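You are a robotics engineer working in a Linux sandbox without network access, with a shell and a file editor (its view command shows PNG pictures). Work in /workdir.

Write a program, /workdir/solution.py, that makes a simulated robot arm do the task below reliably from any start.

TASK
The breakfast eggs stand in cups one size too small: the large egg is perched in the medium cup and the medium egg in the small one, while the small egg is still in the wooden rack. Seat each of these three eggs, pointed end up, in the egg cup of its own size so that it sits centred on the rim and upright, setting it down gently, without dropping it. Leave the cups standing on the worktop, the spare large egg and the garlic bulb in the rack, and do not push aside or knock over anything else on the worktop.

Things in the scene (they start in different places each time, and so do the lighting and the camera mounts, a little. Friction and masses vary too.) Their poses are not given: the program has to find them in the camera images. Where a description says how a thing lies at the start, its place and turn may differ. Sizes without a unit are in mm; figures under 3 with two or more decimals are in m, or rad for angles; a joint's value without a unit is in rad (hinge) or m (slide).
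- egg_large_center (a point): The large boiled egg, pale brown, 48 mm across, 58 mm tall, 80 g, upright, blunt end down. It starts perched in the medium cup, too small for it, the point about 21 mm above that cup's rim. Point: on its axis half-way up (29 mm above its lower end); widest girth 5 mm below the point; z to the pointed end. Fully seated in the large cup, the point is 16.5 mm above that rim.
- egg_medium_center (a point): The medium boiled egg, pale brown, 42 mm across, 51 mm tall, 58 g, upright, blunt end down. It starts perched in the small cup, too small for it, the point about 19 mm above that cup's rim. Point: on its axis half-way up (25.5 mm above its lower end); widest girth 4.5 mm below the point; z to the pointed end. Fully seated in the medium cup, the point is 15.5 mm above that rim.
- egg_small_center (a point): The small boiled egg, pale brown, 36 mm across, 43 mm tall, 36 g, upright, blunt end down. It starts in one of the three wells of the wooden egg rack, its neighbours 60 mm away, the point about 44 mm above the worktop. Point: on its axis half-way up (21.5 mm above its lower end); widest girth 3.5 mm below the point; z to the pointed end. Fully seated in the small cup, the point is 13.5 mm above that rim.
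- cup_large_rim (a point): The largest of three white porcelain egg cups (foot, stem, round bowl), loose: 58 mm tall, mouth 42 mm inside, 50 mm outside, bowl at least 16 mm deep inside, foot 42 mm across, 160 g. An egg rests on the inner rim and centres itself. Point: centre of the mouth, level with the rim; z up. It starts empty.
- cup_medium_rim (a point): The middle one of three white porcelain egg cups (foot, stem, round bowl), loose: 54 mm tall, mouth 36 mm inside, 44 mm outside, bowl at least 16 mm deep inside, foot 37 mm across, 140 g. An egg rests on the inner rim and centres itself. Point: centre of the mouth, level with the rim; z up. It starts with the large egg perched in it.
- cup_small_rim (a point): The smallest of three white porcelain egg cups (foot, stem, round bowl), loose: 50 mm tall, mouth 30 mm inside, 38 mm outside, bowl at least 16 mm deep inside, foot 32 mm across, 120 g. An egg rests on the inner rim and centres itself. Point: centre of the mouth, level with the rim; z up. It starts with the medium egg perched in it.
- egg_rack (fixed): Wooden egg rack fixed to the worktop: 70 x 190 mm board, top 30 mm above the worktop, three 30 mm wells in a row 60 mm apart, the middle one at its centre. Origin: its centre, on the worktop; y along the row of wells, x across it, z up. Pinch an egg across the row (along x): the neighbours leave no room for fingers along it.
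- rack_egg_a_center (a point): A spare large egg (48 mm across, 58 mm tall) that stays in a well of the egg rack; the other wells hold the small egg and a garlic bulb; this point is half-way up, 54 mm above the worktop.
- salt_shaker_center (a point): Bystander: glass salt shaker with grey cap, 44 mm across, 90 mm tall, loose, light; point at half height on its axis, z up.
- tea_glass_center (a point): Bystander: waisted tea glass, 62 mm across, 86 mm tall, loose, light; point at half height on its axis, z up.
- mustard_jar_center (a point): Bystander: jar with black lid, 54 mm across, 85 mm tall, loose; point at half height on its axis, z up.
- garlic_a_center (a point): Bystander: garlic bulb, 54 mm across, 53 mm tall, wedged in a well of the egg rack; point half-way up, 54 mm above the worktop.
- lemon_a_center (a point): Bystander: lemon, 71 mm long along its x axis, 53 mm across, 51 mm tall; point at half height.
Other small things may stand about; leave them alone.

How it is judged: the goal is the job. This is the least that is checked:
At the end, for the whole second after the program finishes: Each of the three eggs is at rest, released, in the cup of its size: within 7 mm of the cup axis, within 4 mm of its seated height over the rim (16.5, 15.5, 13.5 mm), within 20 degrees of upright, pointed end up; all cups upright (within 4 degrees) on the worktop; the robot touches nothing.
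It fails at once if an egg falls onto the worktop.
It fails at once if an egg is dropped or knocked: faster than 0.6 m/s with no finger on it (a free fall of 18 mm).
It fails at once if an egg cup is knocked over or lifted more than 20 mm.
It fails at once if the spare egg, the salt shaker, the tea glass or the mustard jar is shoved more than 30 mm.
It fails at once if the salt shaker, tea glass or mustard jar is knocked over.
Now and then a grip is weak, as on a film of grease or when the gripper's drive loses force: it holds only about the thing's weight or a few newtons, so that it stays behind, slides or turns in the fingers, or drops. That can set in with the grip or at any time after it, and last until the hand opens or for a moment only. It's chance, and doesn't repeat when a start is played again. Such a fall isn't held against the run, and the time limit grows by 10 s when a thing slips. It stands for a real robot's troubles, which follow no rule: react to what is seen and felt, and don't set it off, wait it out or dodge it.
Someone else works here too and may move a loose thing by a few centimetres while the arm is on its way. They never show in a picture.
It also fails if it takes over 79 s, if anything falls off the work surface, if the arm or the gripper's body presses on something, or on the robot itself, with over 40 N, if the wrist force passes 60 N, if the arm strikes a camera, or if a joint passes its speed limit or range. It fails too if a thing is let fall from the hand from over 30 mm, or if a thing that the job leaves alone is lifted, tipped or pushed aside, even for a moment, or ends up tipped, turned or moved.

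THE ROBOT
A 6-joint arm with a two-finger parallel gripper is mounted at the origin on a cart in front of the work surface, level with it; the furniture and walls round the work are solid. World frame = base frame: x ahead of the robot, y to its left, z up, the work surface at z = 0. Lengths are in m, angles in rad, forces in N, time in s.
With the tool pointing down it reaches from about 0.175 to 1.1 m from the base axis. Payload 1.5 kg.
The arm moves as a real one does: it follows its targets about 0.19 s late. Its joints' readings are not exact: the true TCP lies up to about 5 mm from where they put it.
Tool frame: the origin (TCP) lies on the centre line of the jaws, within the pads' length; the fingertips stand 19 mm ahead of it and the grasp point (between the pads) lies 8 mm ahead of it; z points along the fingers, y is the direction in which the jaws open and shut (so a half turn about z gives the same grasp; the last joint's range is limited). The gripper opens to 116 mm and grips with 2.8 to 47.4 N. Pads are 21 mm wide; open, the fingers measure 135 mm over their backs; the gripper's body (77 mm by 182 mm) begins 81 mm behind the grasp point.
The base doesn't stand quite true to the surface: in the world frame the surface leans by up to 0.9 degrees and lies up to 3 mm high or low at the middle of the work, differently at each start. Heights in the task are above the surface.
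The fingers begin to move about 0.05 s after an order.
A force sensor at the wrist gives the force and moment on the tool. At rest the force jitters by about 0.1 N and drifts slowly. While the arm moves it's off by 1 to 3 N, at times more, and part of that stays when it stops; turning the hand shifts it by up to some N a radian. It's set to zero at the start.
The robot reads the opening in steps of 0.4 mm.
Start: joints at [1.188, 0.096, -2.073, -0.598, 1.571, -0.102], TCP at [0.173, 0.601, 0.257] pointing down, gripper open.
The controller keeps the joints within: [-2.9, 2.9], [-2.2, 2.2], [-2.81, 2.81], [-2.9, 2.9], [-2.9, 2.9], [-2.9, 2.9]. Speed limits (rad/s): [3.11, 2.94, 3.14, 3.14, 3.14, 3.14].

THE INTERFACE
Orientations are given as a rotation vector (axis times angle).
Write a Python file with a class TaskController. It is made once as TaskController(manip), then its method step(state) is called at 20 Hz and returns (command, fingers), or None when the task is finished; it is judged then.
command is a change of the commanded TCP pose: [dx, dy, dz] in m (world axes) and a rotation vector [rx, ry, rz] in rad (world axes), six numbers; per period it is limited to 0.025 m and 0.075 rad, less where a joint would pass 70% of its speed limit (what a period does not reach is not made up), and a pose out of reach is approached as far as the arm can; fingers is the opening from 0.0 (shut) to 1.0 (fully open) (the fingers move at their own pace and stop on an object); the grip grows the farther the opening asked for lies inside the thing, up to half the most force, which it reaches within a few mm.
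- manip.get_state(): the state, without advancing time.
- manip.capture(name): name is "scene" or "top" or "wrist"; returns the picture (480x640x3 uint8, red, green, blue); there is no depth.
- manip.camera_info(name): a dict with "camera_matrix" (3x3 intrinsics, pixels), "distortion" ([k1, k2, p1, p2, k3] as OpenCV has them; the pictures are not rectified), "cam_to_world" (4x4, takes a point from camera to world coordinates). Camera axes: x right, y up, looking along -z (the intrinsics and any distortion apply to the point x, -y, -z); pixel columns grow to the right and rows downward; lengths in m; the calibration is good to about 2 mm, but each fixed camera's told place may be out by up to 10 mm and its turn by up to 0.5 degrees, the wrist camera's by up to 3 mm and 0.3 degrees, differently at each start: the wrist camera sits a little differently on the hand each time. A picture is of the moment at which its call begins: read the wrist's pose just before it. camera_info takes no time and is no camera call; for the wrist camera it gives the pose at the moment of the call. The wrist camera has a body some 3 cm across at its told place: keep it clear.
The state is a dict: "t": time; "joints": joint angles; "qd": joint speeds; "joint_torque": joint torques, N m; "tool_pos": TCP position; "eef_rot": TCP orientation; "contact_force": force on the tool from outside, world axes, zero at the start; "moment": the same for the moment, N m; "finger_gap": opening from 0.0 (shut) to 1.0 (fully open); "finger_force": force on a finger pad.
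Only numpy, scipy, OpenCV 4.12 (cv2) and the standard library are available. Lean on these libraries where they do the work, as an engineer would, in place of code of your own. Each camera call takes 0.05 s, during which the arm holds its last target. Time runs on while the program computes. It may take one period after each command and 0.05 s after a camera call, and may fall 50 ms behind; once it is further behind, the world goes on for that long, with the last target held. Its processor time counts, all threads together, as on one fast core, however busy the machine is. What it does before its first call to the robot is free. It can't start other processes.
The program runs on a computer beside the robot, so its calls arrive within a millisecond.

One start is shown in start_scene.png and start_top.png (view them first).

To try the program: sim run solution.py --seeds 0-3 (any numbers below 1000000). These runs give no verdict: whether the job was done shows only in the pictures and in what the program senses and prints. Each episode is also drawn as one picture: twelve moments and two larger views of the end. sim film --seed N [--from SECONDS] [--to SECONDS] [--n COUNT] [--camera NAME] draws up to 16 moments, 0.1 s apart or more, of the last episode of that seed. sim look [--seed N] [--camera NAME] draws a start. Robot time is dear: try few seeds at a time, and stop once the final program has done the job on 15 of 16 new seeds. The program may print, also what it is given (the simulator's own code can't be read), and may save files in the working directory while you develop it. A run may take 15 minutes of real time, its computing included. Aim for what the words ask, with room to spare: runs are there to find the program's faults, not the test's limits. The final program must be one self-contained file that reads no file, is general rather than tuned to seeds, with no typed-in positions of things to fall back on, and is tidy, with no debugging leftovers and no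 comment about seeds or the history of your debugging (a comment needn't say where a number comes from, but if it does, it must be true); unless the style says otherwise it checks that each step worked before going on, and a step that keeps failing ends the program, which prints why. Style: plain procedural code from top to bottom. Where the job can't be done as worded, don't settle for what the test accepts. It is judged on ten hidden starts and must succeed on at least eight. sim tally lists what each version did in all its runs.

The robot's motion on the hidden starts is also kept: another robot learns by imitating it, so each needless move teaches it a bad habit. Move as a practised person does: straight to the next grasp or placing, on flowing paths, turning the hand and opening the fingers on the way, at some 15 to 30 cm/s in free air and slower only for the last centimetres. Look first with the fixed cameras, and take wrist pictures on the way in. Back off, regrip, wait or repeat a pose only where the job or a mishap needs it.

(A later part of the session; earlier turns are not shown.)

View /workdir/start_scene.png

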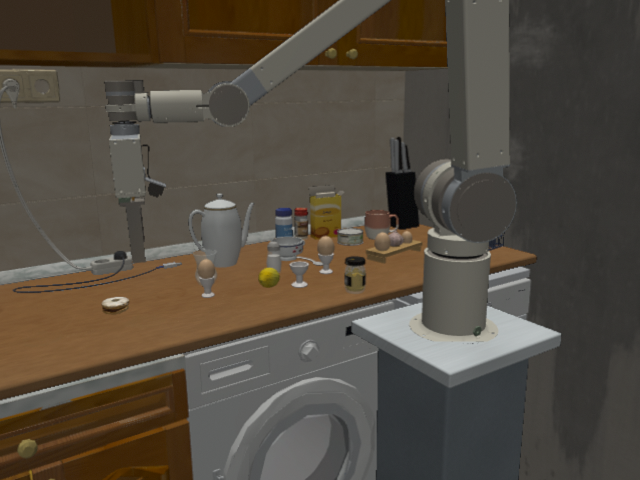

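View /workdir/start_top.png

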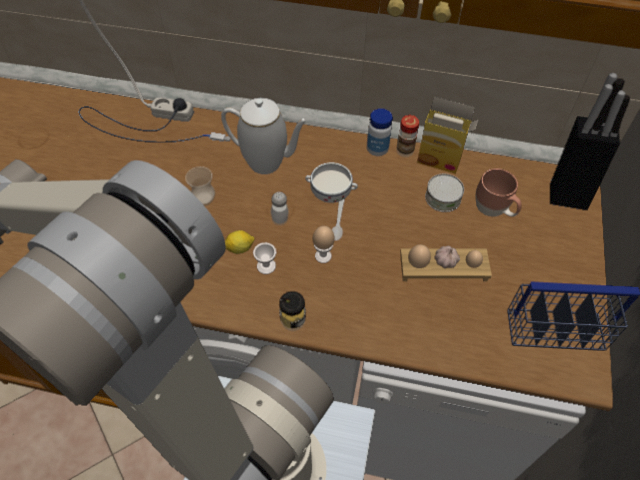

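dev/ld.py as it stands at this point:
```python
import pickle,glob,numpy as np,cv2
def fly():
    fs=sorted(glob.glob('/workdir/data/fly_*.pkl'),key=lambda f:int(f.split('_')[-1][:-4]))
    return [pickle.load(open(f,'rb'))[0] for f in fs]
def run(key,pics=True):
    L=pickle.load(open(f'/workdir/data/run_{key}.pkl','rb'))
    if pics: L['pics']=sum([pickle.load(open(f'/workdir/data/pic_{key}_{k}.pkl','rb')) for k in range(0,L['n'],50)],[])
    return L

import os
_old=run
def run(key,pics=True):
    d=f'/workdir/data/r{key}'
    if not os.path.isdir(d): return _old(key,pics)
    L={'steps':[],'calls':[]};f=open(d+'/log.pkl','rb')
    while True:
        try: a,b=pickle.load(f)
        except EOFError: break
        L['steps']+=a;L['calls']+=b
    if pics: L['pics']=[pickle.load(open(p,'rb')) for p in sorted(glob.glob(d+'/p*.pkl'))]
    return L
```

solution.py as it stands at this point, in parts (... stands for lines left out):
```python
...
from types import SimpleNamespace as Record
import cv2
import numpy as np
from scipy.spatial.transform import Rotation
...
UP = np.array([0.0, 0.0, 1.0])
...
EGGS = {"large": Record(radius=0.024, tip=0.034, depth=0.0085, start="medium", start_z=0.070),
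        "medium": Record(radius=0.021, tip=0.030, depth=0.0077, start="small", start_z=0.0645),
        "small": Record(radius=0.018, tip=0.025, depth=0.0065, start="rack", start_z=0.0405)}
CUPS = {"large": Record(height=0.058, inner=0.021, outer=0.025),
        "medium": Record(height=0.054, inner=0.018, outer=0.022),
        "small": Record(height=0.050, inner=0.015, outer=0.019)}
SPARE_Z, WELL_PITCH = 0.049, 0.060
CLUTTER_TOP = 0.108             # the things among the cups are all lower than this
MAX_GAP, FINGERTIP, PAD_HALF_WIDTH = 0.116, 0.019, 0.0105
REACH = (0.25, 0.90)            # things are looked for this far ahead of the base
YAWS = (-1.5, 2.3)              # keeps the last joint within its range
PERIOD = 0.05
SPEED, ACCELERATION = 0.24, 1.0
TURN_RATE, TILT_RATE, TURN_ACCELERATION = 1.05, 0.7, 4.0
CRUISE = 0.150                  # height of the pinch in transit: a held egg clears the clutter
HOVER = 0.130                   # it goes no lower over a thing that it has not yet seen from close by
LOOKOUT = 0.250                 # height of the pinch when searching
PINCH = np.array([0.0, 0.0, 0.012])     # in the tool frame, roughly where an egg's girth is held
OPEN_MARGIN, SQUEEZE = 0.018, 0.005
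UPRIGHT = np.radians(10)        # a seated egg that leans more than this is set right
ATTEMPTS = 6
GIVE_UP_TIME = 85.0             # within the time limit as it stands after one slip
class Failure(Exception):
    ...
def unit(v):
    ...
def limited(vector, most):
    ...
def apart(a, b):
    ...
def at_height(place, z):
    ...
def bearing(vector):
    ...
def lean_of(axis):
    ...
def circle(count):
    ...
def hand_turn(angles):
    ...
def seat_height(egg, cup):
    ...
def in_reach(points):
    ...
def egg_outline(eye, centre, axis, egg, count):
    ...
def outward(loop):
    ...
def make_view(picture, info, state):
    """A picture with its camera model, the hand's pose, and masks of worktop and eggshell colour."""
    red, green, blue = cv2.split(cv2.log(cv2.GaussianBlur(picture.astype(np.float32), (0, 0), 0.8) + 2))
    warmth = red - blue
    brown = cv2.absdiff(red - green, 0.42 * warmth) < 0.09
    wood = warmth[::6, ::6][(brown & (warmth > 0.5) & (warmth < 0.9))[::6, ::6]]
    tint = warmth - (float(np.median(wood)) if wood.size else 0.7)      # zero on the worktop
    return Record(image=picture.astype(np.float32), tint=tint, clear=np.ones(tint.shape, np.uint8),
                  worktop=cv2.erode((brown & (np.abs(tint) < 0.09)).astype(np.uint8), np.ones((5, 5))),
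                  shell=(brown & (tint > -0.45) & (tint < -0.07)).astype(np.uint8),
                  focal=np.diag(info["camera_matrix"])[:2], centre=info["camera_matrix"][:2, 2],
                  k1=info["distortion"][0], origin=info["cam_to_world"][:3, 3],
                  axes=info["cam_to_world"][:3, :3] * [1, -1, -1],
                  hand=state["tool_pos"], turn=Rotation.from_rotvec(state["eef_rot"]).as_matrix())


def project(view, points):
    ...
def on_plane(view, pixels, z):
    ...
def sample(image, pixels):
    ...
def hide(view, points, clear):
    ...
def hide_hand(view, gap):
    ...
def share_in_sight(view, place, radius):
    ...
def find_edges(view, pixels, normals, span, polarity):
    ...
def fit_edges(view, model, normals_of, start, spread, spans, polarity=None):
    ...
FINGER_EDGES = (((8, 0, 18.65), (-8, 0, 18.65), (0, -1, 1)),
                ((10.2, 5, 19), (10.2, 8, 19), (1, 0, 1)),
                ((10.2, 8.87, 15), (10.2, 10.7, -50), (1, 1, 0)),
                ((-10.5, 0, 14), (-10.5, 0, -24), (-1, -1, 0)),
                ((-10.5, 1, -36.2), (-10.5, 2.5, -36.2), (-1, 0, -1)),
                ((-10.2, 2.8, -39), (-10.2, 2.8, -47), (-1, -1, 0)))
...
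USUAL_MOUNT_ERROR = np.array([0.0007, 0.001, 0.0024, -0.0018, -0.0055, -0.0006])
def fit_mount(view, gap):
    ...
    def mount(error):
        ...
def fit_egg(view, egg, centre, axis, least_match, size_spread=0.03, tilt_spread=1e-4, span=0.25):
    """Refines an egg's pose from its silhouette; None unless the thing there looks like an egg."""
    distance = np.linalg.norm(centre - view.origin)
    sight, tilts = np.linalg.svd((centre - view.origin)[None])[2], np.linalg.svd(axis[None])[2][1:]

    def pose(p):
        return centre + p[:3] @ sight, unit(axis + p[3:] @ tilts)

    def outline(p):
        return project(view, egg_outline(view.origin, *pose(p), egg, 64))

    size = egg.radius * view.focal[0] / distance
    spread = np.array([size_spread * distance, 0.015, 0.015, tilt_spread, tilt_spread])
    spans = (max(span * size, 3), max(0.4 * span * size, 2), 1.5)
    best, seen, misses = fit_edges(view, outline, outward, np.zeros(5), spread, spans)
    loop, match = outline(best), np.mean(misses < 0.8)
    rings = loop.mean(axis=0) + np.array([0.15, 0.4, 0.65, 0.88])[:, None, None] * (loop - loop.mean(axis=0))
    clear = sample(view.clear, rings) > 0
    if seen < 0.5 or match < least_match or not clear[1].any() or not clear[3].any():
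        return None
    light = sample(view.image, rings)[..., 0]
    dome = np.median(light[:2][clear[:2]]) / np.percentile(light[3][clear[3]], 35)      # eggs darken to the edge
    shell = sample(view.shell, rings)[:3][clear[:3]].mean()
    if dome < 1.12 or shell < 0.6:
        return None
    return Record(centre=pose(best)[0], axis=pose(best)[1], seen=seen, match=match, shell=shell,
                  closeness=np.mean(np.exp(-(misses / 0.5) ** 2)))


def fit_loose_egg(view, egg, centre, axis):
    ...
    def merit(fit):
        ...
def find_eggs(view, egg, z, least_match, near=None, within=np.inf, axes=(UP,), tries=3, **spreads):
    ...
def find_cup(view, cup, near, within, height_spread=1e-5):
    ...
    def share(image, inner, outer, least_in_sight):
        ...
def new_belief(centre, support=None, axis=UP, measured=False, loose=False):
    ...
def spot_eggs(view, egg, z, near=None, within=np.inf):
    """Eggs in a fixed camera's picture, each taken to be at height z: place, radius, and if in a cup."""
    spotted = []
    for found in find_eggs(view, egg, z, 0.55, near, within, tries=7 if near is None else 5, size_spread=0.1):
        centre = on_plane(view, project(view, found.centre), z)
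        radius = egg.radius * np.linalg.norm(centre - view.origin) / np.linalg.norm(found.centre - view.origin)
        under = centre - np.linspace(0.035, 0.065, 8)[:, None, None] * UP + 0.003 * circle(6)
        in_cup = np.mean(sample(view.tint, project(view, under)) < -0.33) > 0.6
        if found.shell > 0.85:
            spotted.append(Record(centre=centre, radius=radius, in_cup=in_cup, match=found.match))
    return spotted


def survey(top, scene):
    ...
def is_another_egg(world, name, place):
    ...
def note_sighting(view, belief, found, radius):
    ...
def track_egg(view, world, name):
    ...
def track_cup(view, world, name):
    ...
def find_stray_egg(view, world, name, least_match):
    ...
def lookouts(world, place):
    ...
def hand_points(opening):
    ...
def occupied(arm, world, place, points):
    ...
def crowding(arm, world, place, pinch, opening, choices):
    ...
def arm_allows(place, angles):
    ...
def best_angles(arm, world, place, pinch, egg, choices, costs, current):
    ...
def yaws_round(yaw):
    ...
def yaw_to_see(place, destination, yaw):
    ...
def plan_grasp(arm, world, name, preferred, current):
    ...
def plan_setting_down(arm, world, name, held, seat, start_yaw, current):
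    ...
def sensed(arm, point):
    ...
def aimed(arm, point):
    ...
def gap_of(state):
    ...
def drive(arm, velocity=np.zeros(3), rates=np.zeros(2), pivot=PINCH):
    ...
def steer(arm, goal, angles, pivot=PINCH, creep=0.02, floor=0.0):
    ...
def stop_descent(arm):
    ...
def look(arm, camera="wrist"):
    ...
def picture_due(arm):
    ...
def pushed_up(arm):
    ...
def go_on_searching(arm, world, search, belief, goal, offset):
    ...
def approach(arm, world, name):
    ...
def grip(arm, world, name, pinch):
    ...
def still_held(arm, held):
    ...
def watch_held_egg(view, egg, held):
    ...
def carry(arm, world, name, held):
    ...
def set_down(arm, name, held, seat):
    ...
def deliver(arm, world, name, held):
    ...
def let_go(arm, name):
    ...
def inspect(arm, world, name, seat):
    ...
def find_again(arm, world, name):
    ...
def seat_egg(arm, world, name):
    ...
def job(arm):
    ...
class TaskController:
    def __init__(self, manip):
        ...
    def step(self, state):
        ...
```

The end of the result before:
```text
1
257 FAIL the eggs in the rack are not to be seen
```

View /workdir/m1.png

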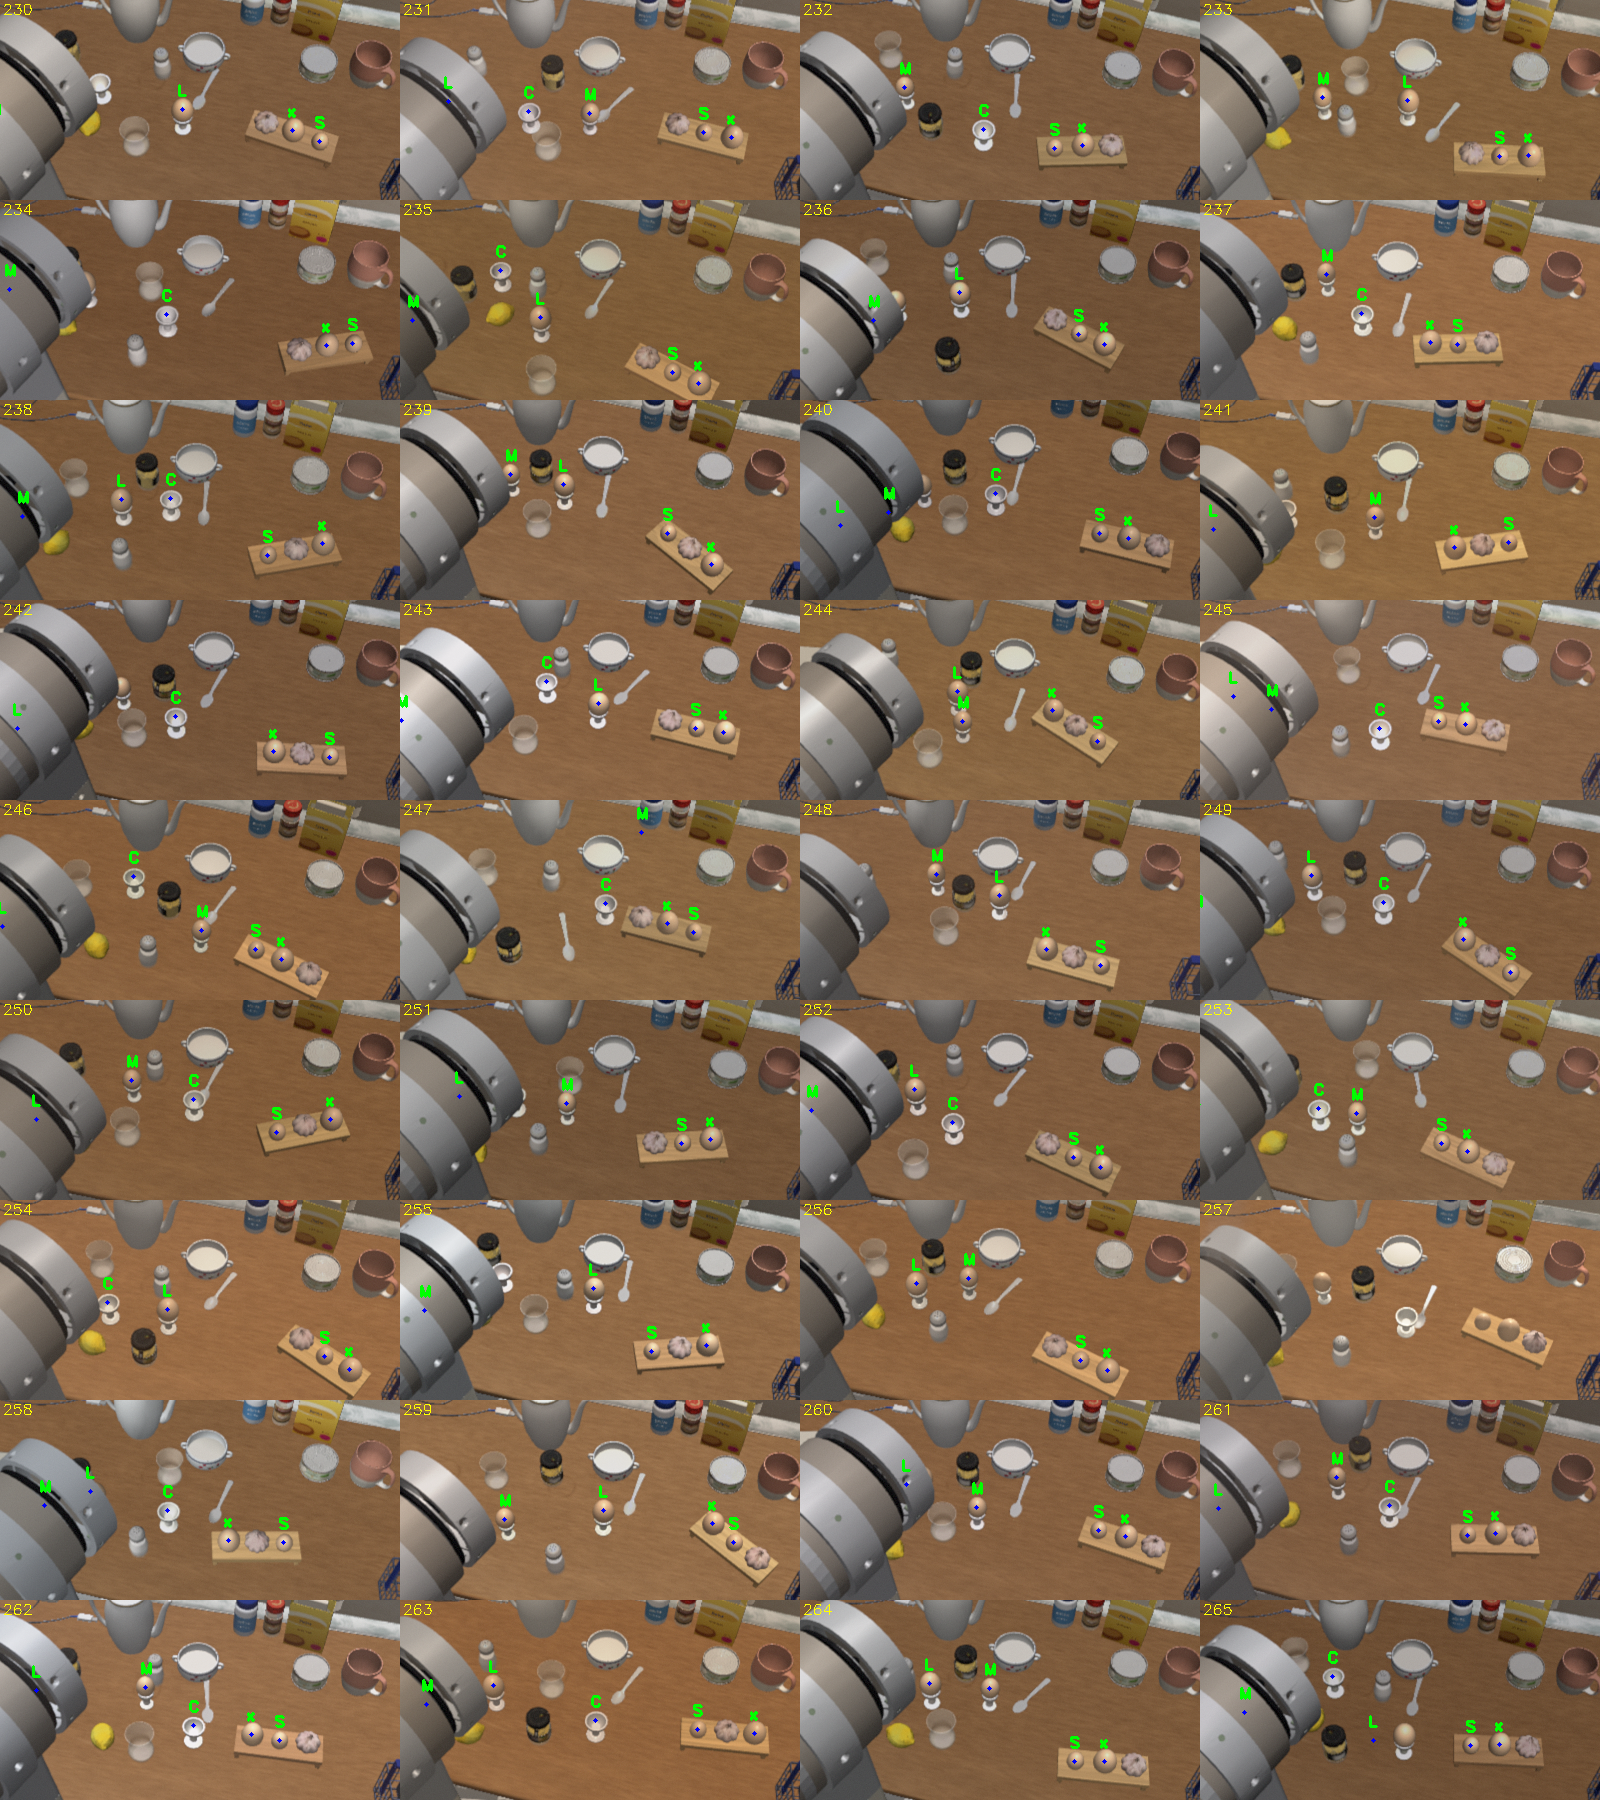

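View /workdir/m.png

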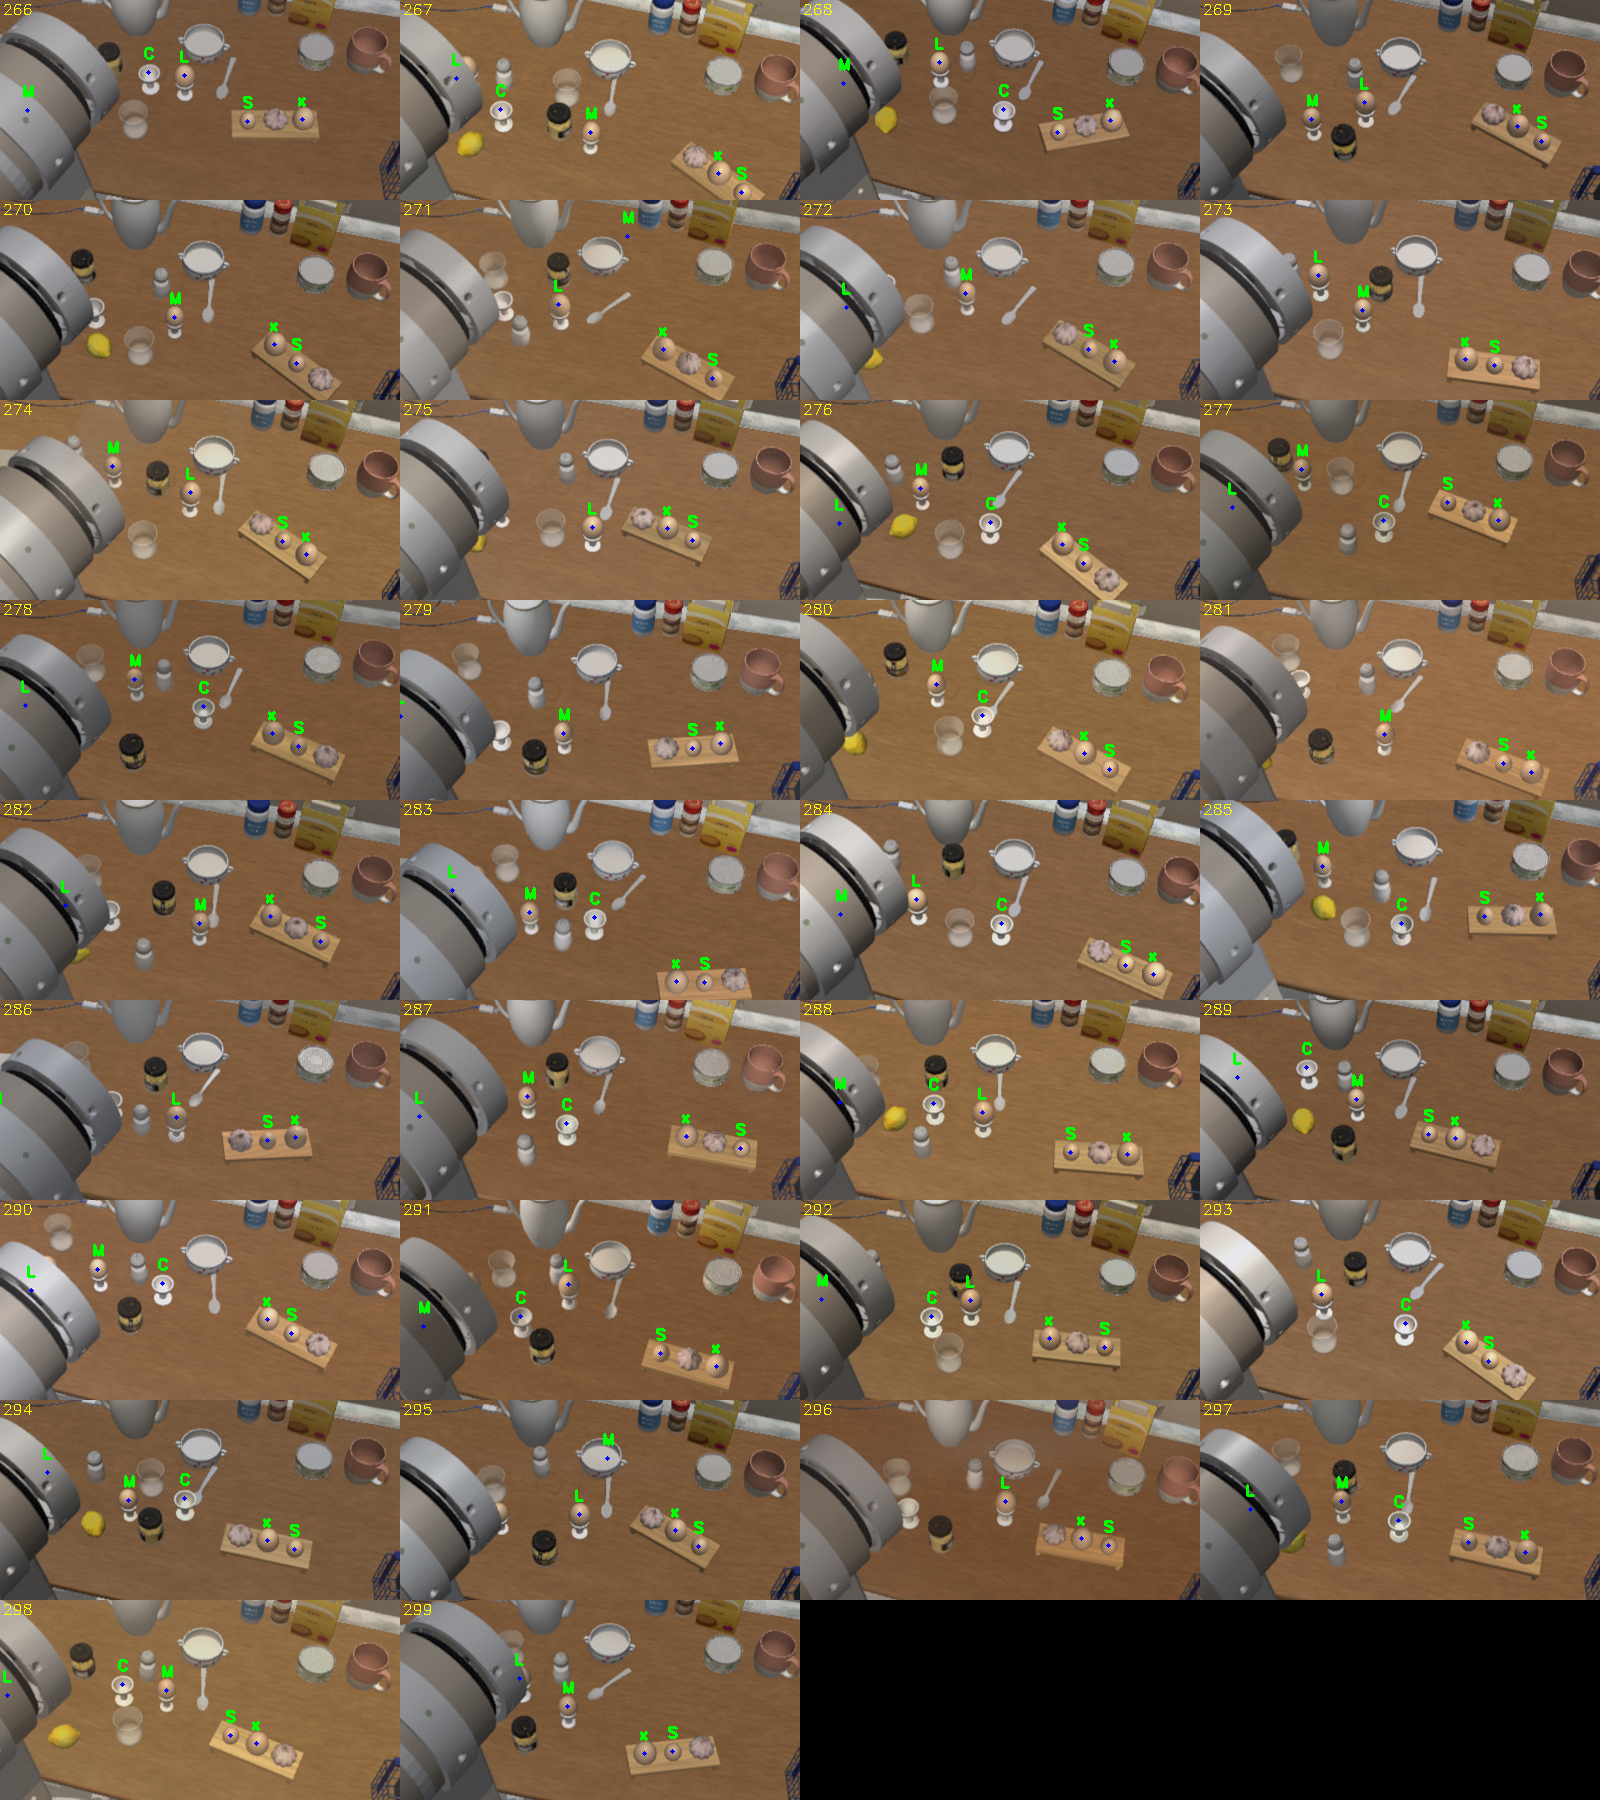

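```bash
cd /workdir && cat > dev/tl3.py <<'E'
import sys,time,os,glob,pickle;sys.path.insert(0,'dev');sys.path.insert(0,'.')
from ld import *
from solution import *
np.set_printoptions(precision=2,suppress=True,linewidth=170)
P=run('80383')['pics'][:2]
R=[];W={}
for seed in range(200,300):
    V=[make_view(cv2.imread('data/looks/%s_%d.png'%(c,seed))[...,::-1].copy(),i,s) for c,s,i,im in P]
    try: w=survey(*V)
    except Failure: continue
    W[seed]=w
    v=V[0];p=project(v,w.spare)+np.array([2,4,6,8])[:,None,None]*circle(12)[:,:2]
    wood=np.median(v.image[150:330,200:500][v.worktop[150:330,200:500]>0],axis=0)
    t=sample(v.tint,p);im=sample(v.image,p)
    ct=np.nan
    if w.cups['large']:
        q=project(v,w.cups['large'].centre+np.array([.005,.012,.019,.023])[:,None,None]*circle(12));ct=np.percentile(sample(v.tint,q),80)
    lg=np.log(im+2);br=np.median(lg[...,0]-lg[...,1]-.42*(lg[...,0]-lg[...,2]))
    R.append([seed,np.median(t),np.percentile(t,90),br,np.median(im[...,2])/wood[2],np.percentile(im[...,2],10)/wood[2],ct,np.log((wood[0]+2)/(wood[2]+2))])
    if not all(w.eggs.values()): print(seed,[k for k,e in w.eggs.items() if not e])
R=np.array(R);print(np.nanpercentile(R,[0,3,10,50,90,97,100],axis=0));print(R[np.argsort(-R[:,1])[:6]]);print(R[np.argsort(R[:,1])[:4]])
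pickle.dump(W,open('data/looks/W.pkl','wb'))
E
python3 dev/tl3.py
```

```text
209 ['large']
213 ['medium']
232 ['large']
234 ['large']
242 ['medium']
247 ['large']
254 ['medium']
275 ['medium']
281 ['large']
285 ['large']
293 ['medium']
296 ['medium']
[[200.    -0.37  -0.37   0.     1.37   1.01  -0.69   0.62]
 [202.88  -0.35  -0.35   0.01   1.45   1.06  -0.68   0.64]
 [209.6   -0.35  -0.34   0.01   1.52   1.11  -0.67   0.66]
 [250.    -0.28  -0.28   0.02   1.73   1.31  -0.61   0.72]
 [289.4   -0.21  -0.2    0.02   2.1    1.65  -0.51   0.78]
 [296.12  -0.17  -0.17   0.02   2.28   1.85  -0.48   0.81]
 [299.    -0.12  -0.11   0.06   2.5    2.17  -0.46   0.85]]
[[245.    -0.12  -0.11   0.02   1.73   1.29  -0.48   0.62]
 [293.    -0.17  -0.16   0.01   1.74   1.18  -0.5    0.66]
 [276.    -0.17  -0.17   0.02   1.67   1.24  -0.49   0.65]
 [294.    -0.17  -0.17   0.01   1.76   1.27  -0.46   0.65]
 [214.    -0.18  -0.17   0.01   1.9    1.37  -0.52   0.66]
 [203.    -0.19  -0.19   0.01   2.     1.66    nan   0.68]]
[[283.    -0.37  -0.37   0.02   2.27   2.01  -0.67   0.74]
 [206.    -0.37  -0.34   0.06   1.99   1.49    nan   0.65]
 [278.    -0.36  -0.35   0.02   1.53   1.35  -0.68   0.75]
 [240.    -0.35  -0.35   0.02   1.67   1.25  -0.68   0.74]]
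```

```bash
cd /workdir && python3 - <<'E'
s=open('solution.py').read()
a=s[s.index("    wood = warmth[::6"):s.index("                  focal=np.diag")]
b='''    wood = (brown & (warmth > 0.5) & (warmth < 0.9))[::6, ::6]
    tint = warmth - (float(np.median(warmth[::6, ::6][wood])) if wood.any() else 0.7)       # zero on the worktop
    pale = blue > (float(np.median(blue[::6, ::6][wood])) + 0.25 if wood.any() else np.inf)
    shell = brown & (tint > -0.48) & ((tint < -0.07) | pale)
    return Record(image=picture.astype(np.float32), tint=tint, clear=np.ones(tint.shape, np.uint8),
                  worktop=cv2.erode((brown & (np.abs(tint) < 0.09)).astype(np.uint8), np.ones((5, 5))),
                  shell=shell.astype(np.uint8),
'''
open('solution.py','w').write(s.replace(a,b))
E
cat > dev/tl4.py <<'E'
import sys,time,os,glob,pickle;sys.path.insert(0,'dev');sys.path.insert(0,'.')
from ld import *
import solution as S
src=open('solution.py').read().replace("    if seen < 0.5 or match < least_match or","    print('   fit',project(view,pose(best)[0]).round(),round(match,2),end='\\n' if match<least_match else '')\n    if seen < 0.5 or match < least_match or").replace("    if dome < 1.12","    print(' dome',round(float(dome),2),'shell',round(shell,2),'r',round(egg.radius*distance/np.linalg.norm(pose(best)[0]-view.origin),4))\n    if dome < 1.12")
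exec(src)
P=run('80383')['pics'][:2]
rows=[]
for seed in map(int,sys.argv[1:]):
    print(seed)
    V=[make_view(cv2.imread('data/looks/%s_%d.png'%(c,seed))[...,::-1].copy(),i,s) for c,s,i,im in P]
    try: w=survey(*V);print('ok')
    except Failure: print('FAIL')
    rows.append(np.hstack([cv2.resize(V[0].image[170:330,210:510,::-1],None,fx=3,fy=3),cv2.resize(V[1].image[190:350,130:430,::-1],None,fx=3,fy=3)]))
cv2.imwrite('m.png',np.vstack(rows))
E
python3 dev/tl4.py 224 226 257 247
```

View /workdir/m.png

```text
224
   fit [296. 210.] 0.64 dome 1.07 shell 0.96 r 0.0228
   fit [525. 338.] 0.48
   fit [612. 321.] 0.42
   fit [404. 269.] 0.72 dome 1.41 shell 0.85 r 0.0231
   fit [419. 147.] 0.7 dome 1.75 shell 0.7 r 0.0228
   fit [531. 348.] 0.44
   fit [254. 231.] 0.83 dome 1.57 shell 1.0 r 0.0202
   fit [230. 263.] 0.95 dome 1.25 shell 1.0 r 0.0225
   fit [356. 252.] 0.97 dome 1.3 shell 1.0 r 0.0222
   fit [301. 233.] 0.61 dome 1.3 shell 0.74 r 0.0191
   fit [269. 261.] 0.91 dome 1.28 shell 1.0 r 0.0196
   fit [390. 247.] 0.58 dome 1.49 shell 0.9 r 0.0215
   fit [359. 241.] 0.39
   fit [364. 253.] 0.34
   fit [404. 268.] 0.58 dome 1.16 shell 0.82 r 0.0211
   fit [431. 276.] 0.78 dome 1.62 shell 1.0 r 0.0191
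   fit [377. 259.] 0.61 dome 1.4 shell 1.0 r 0.02
   fit [438. 277.] 0.44
   fit [387. 276.] 0.48
ok
226
   fit [527. 340.] 0.55
   fit [615. 333.] 0.31
   fit [425. 145.] 0.69 dome 1.75 shell 0.59 r 0.0228
   fit [301. 229.] 0.66 dome 1.4 shell 0.8 r 0.0199
   fit [531. 350.] 0.38
   fit [464. 301.] 0.86 dome 1.65 shell 0.89 r 0.0231
   fit [614. 324.] 0.45
   fit [258. 254.] 0.8 dome 1.47 shell 1.0 r 0.0229
   fit [297. 231.] 0.75 dome 1.41 shell 0.45 r 0.0199
   fit [414. 249.] 0.73 dome 1.32 shell 1.0 r 0.023
   fit [183. 267.] 0.94 dome 1.48 shell 1.0 r 0.0198
   fit [396. 250.] 0.64 dome 1.61 shell 0.5 r 0.0211
   fit [281. 273.] 0.33
   fit [293. 262.] 0.33
   fit [524. 334.] 0.53
   fit [409. 284.] 0.73 dome 1.62 shell 0.89 r 0.0169
   fit [464. 300.] 0.86 dome 1.64 shell 0.91 r 0.0238
   fit [438. 291.] 0.72 dome 1.1 shell 0.39 r 0.0212
   fit [524. 309.] 0.38
ok
257
   fit [438. 260.] 1.0 dome 1.11 shell 1.0 r 0.0234
   fit [519. 324.] 0.5
   fit [252. 212.] 0.88 dome 1.1 shell 1.0 r 0.0208
   fit [404. 146.] 0.8 dome 1.04 shell 0.61 r 0.0233
   fit [520. 333.] 0.55
   fit [601. 304.] 0.27
   fit [531. 332.] 0.39
   fit [189. 274.] 0.92 dome 1.1 shell 1.0 r 0.0231
   fit [302. 231.] 0.69 dome 1.22 shell 0.77 r 0.0193
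   fit [392. 243.] 0.83 dome 1.1 shell 1.0 r 0.0227
   fit [258. 255.] 0.67 dome 1.09 shell 1.0 r 0.0222
   fit [376. 250.] 0.44
   fit [415. 248.] 0.31
   fit [396. 235.] 0.31
FAIL
247
   fit [517. 329.] 0.48
   fit [408. 148.] 0.72 dome 0.89 shell 0.55 r 0.0234
   fit [397. 253.] 1.0 dome 1.46 shell 1.0 r 0.0236
   fit [600. 312.] 0.34
   fit [521. 340.] 0.42
   fit [208. 190.] 0.47
   fit [553. 309.] 0.45
   fit [309. 224.] 0.7 dome 1.14 shell 0.93 r 0.0208
   fit [264. 261.] 0.94 dome 1.08 shell 1.0 r 0.0235
   fit [375. 238.] 0.91 dome 1.11 shell 1.0 r 0.0241
   fit [304. 266.] 0.53
   fit [231. 268.] 0.95 dome 1.08 shell 1.0 r 0.0203
   fit [399. 215.] 0.44
   fit [391. 239.] 0.66 dome 0.93 shell 1.0 r 0.0202
   fit [423. 262.] 0.89 dome 1.44 shell 1.0 r 0.0181
   fit [381. 261.] 0.42
   fit [360. 254.] 0.39
   fit [397. 253.] 1.0 dome 1.46 shell 1.0 r 0.0244
   fit [430. 263.] 0.45
ok
[ WARN:0@1.351] global loadsave.cpp:1063 imwrite_ Unsupported depth image for selected encoder is fallbacked to CV_8U.
```

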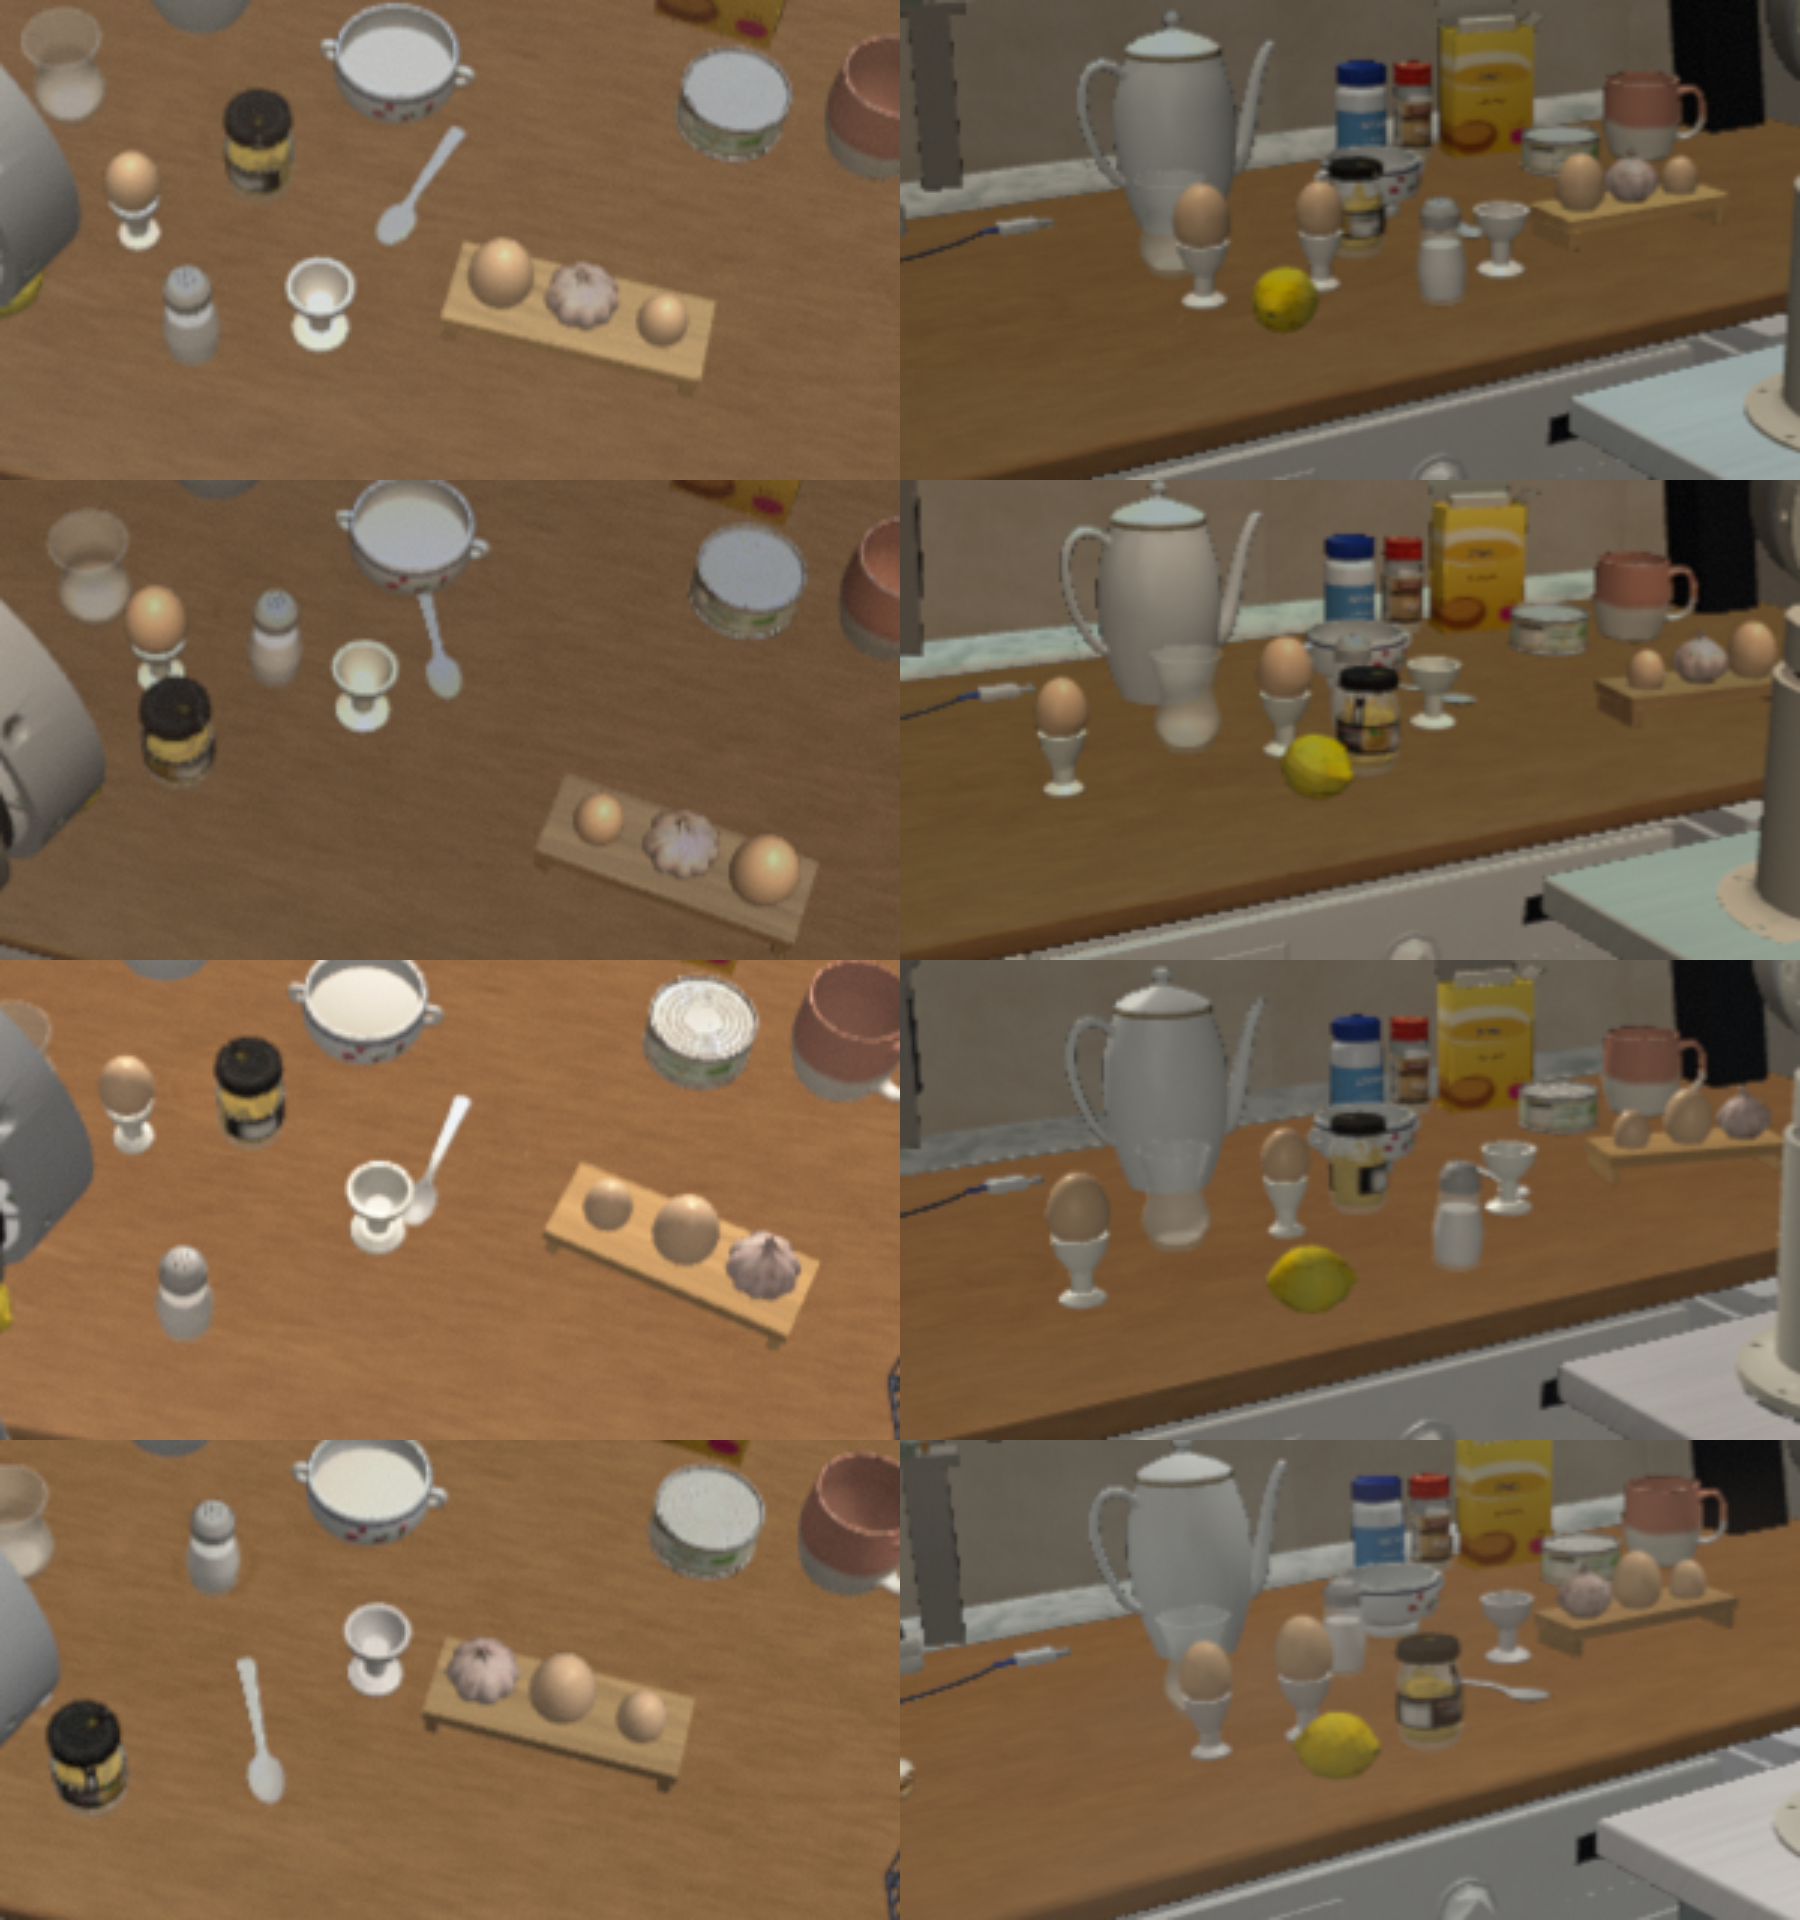

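```bash
cd /workdir && cat > dev/tl5.py <<'E'
import sys,time,os,glob,pickle;sys.path.insert(0,'dev');sys.path.insert(0,'.')
from ld import *
F=[]
src=open('solution.py').read().replace("    if dome < 1.12","""    tn=sample(view.tint,rings)[:3][clear[:3]];col=np.log(sample(view.image,rings)[:3][clear[:3]]+2)
    pink=np.median(col[:,0]-col[:,1]-.42*(col[:,0]-col[:,2]))
    g=np.log(light+2);rough=np.median(np.abs(g-(np.roll(g,3,1)+np.roll(g,-3,1))/2)[2][clear[2]]) if clear[2].any() else 1
    c=loop.mean(axis=0);r=np.ptp(loop,axis=0).max()*.8
    tile=cv2.resize(cv2.getRectSubPix(view.image.astype(np.uint8),(int(2*r),int(2*r)),tuple(map(float,c))),(60,60))[...,::-1].copy()
    F.append((TAG,match,dome,shell,np.subtract(*np.percentile(tn,[80,20])),pink,rough,np.percentile(light[clear],90)/np.percentile(light[clear],10),tile))
    if dome < 1.12""").replace("tries=7 if","tries=12 if")
exec(src)
P=run('80383')['pics'][:2]
for seed in range(200,300):
    for c,s,i,im in P:
        TAG=(seed,c);spot_eggs(make_view(cv2.imread('data/looks/%s_%d.png'%(c,seed))[...,::-1].copy(),i,s),Record(radius=0.0225, tip=0.032),.067)
pickle.dump(F,open('data/looks/F.pkl','wb'))
E
python3 dev/tl5.py; cat > dev/tl6.py <<'E'
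import pickle,numpy as np,cv2,sys
F=pickle.load(open(sys.argv[1],'rb'));F=[f for f in F if f[1]>.6 and f[3]>.8]
print(len(F));F.sort(key=lambda f:f[4]);F=F[::max(1,len(F)//390)][-450:]
T=[]
for f in F:
    t=np.vstack([f[-1],np.zeros((34,60,3),np.uint8)])
    for k,x in enumerate(('u%d p%d'%(f[4]*1e3,f[5]*1e3),'m%d d%d'%(f[1]*100,f[2]*100-100),'r%d s%d'%(f[6]*1e3,f[7]*100-100))): cv2.putText(t,x,(0,70+11*k),0,.36,(255,255,255),1)
    T.append(t)
while len(T)%30:T.append(T[0]*0)
cv2.imwrite('m.png',np.vstack([np.hstack(T[i:i+30]) for i in range(0,len(T),30)]))
E
python3 dev/tl6.py data/looks/F.pkl
```

View /workdir/m.png

```text
633
```

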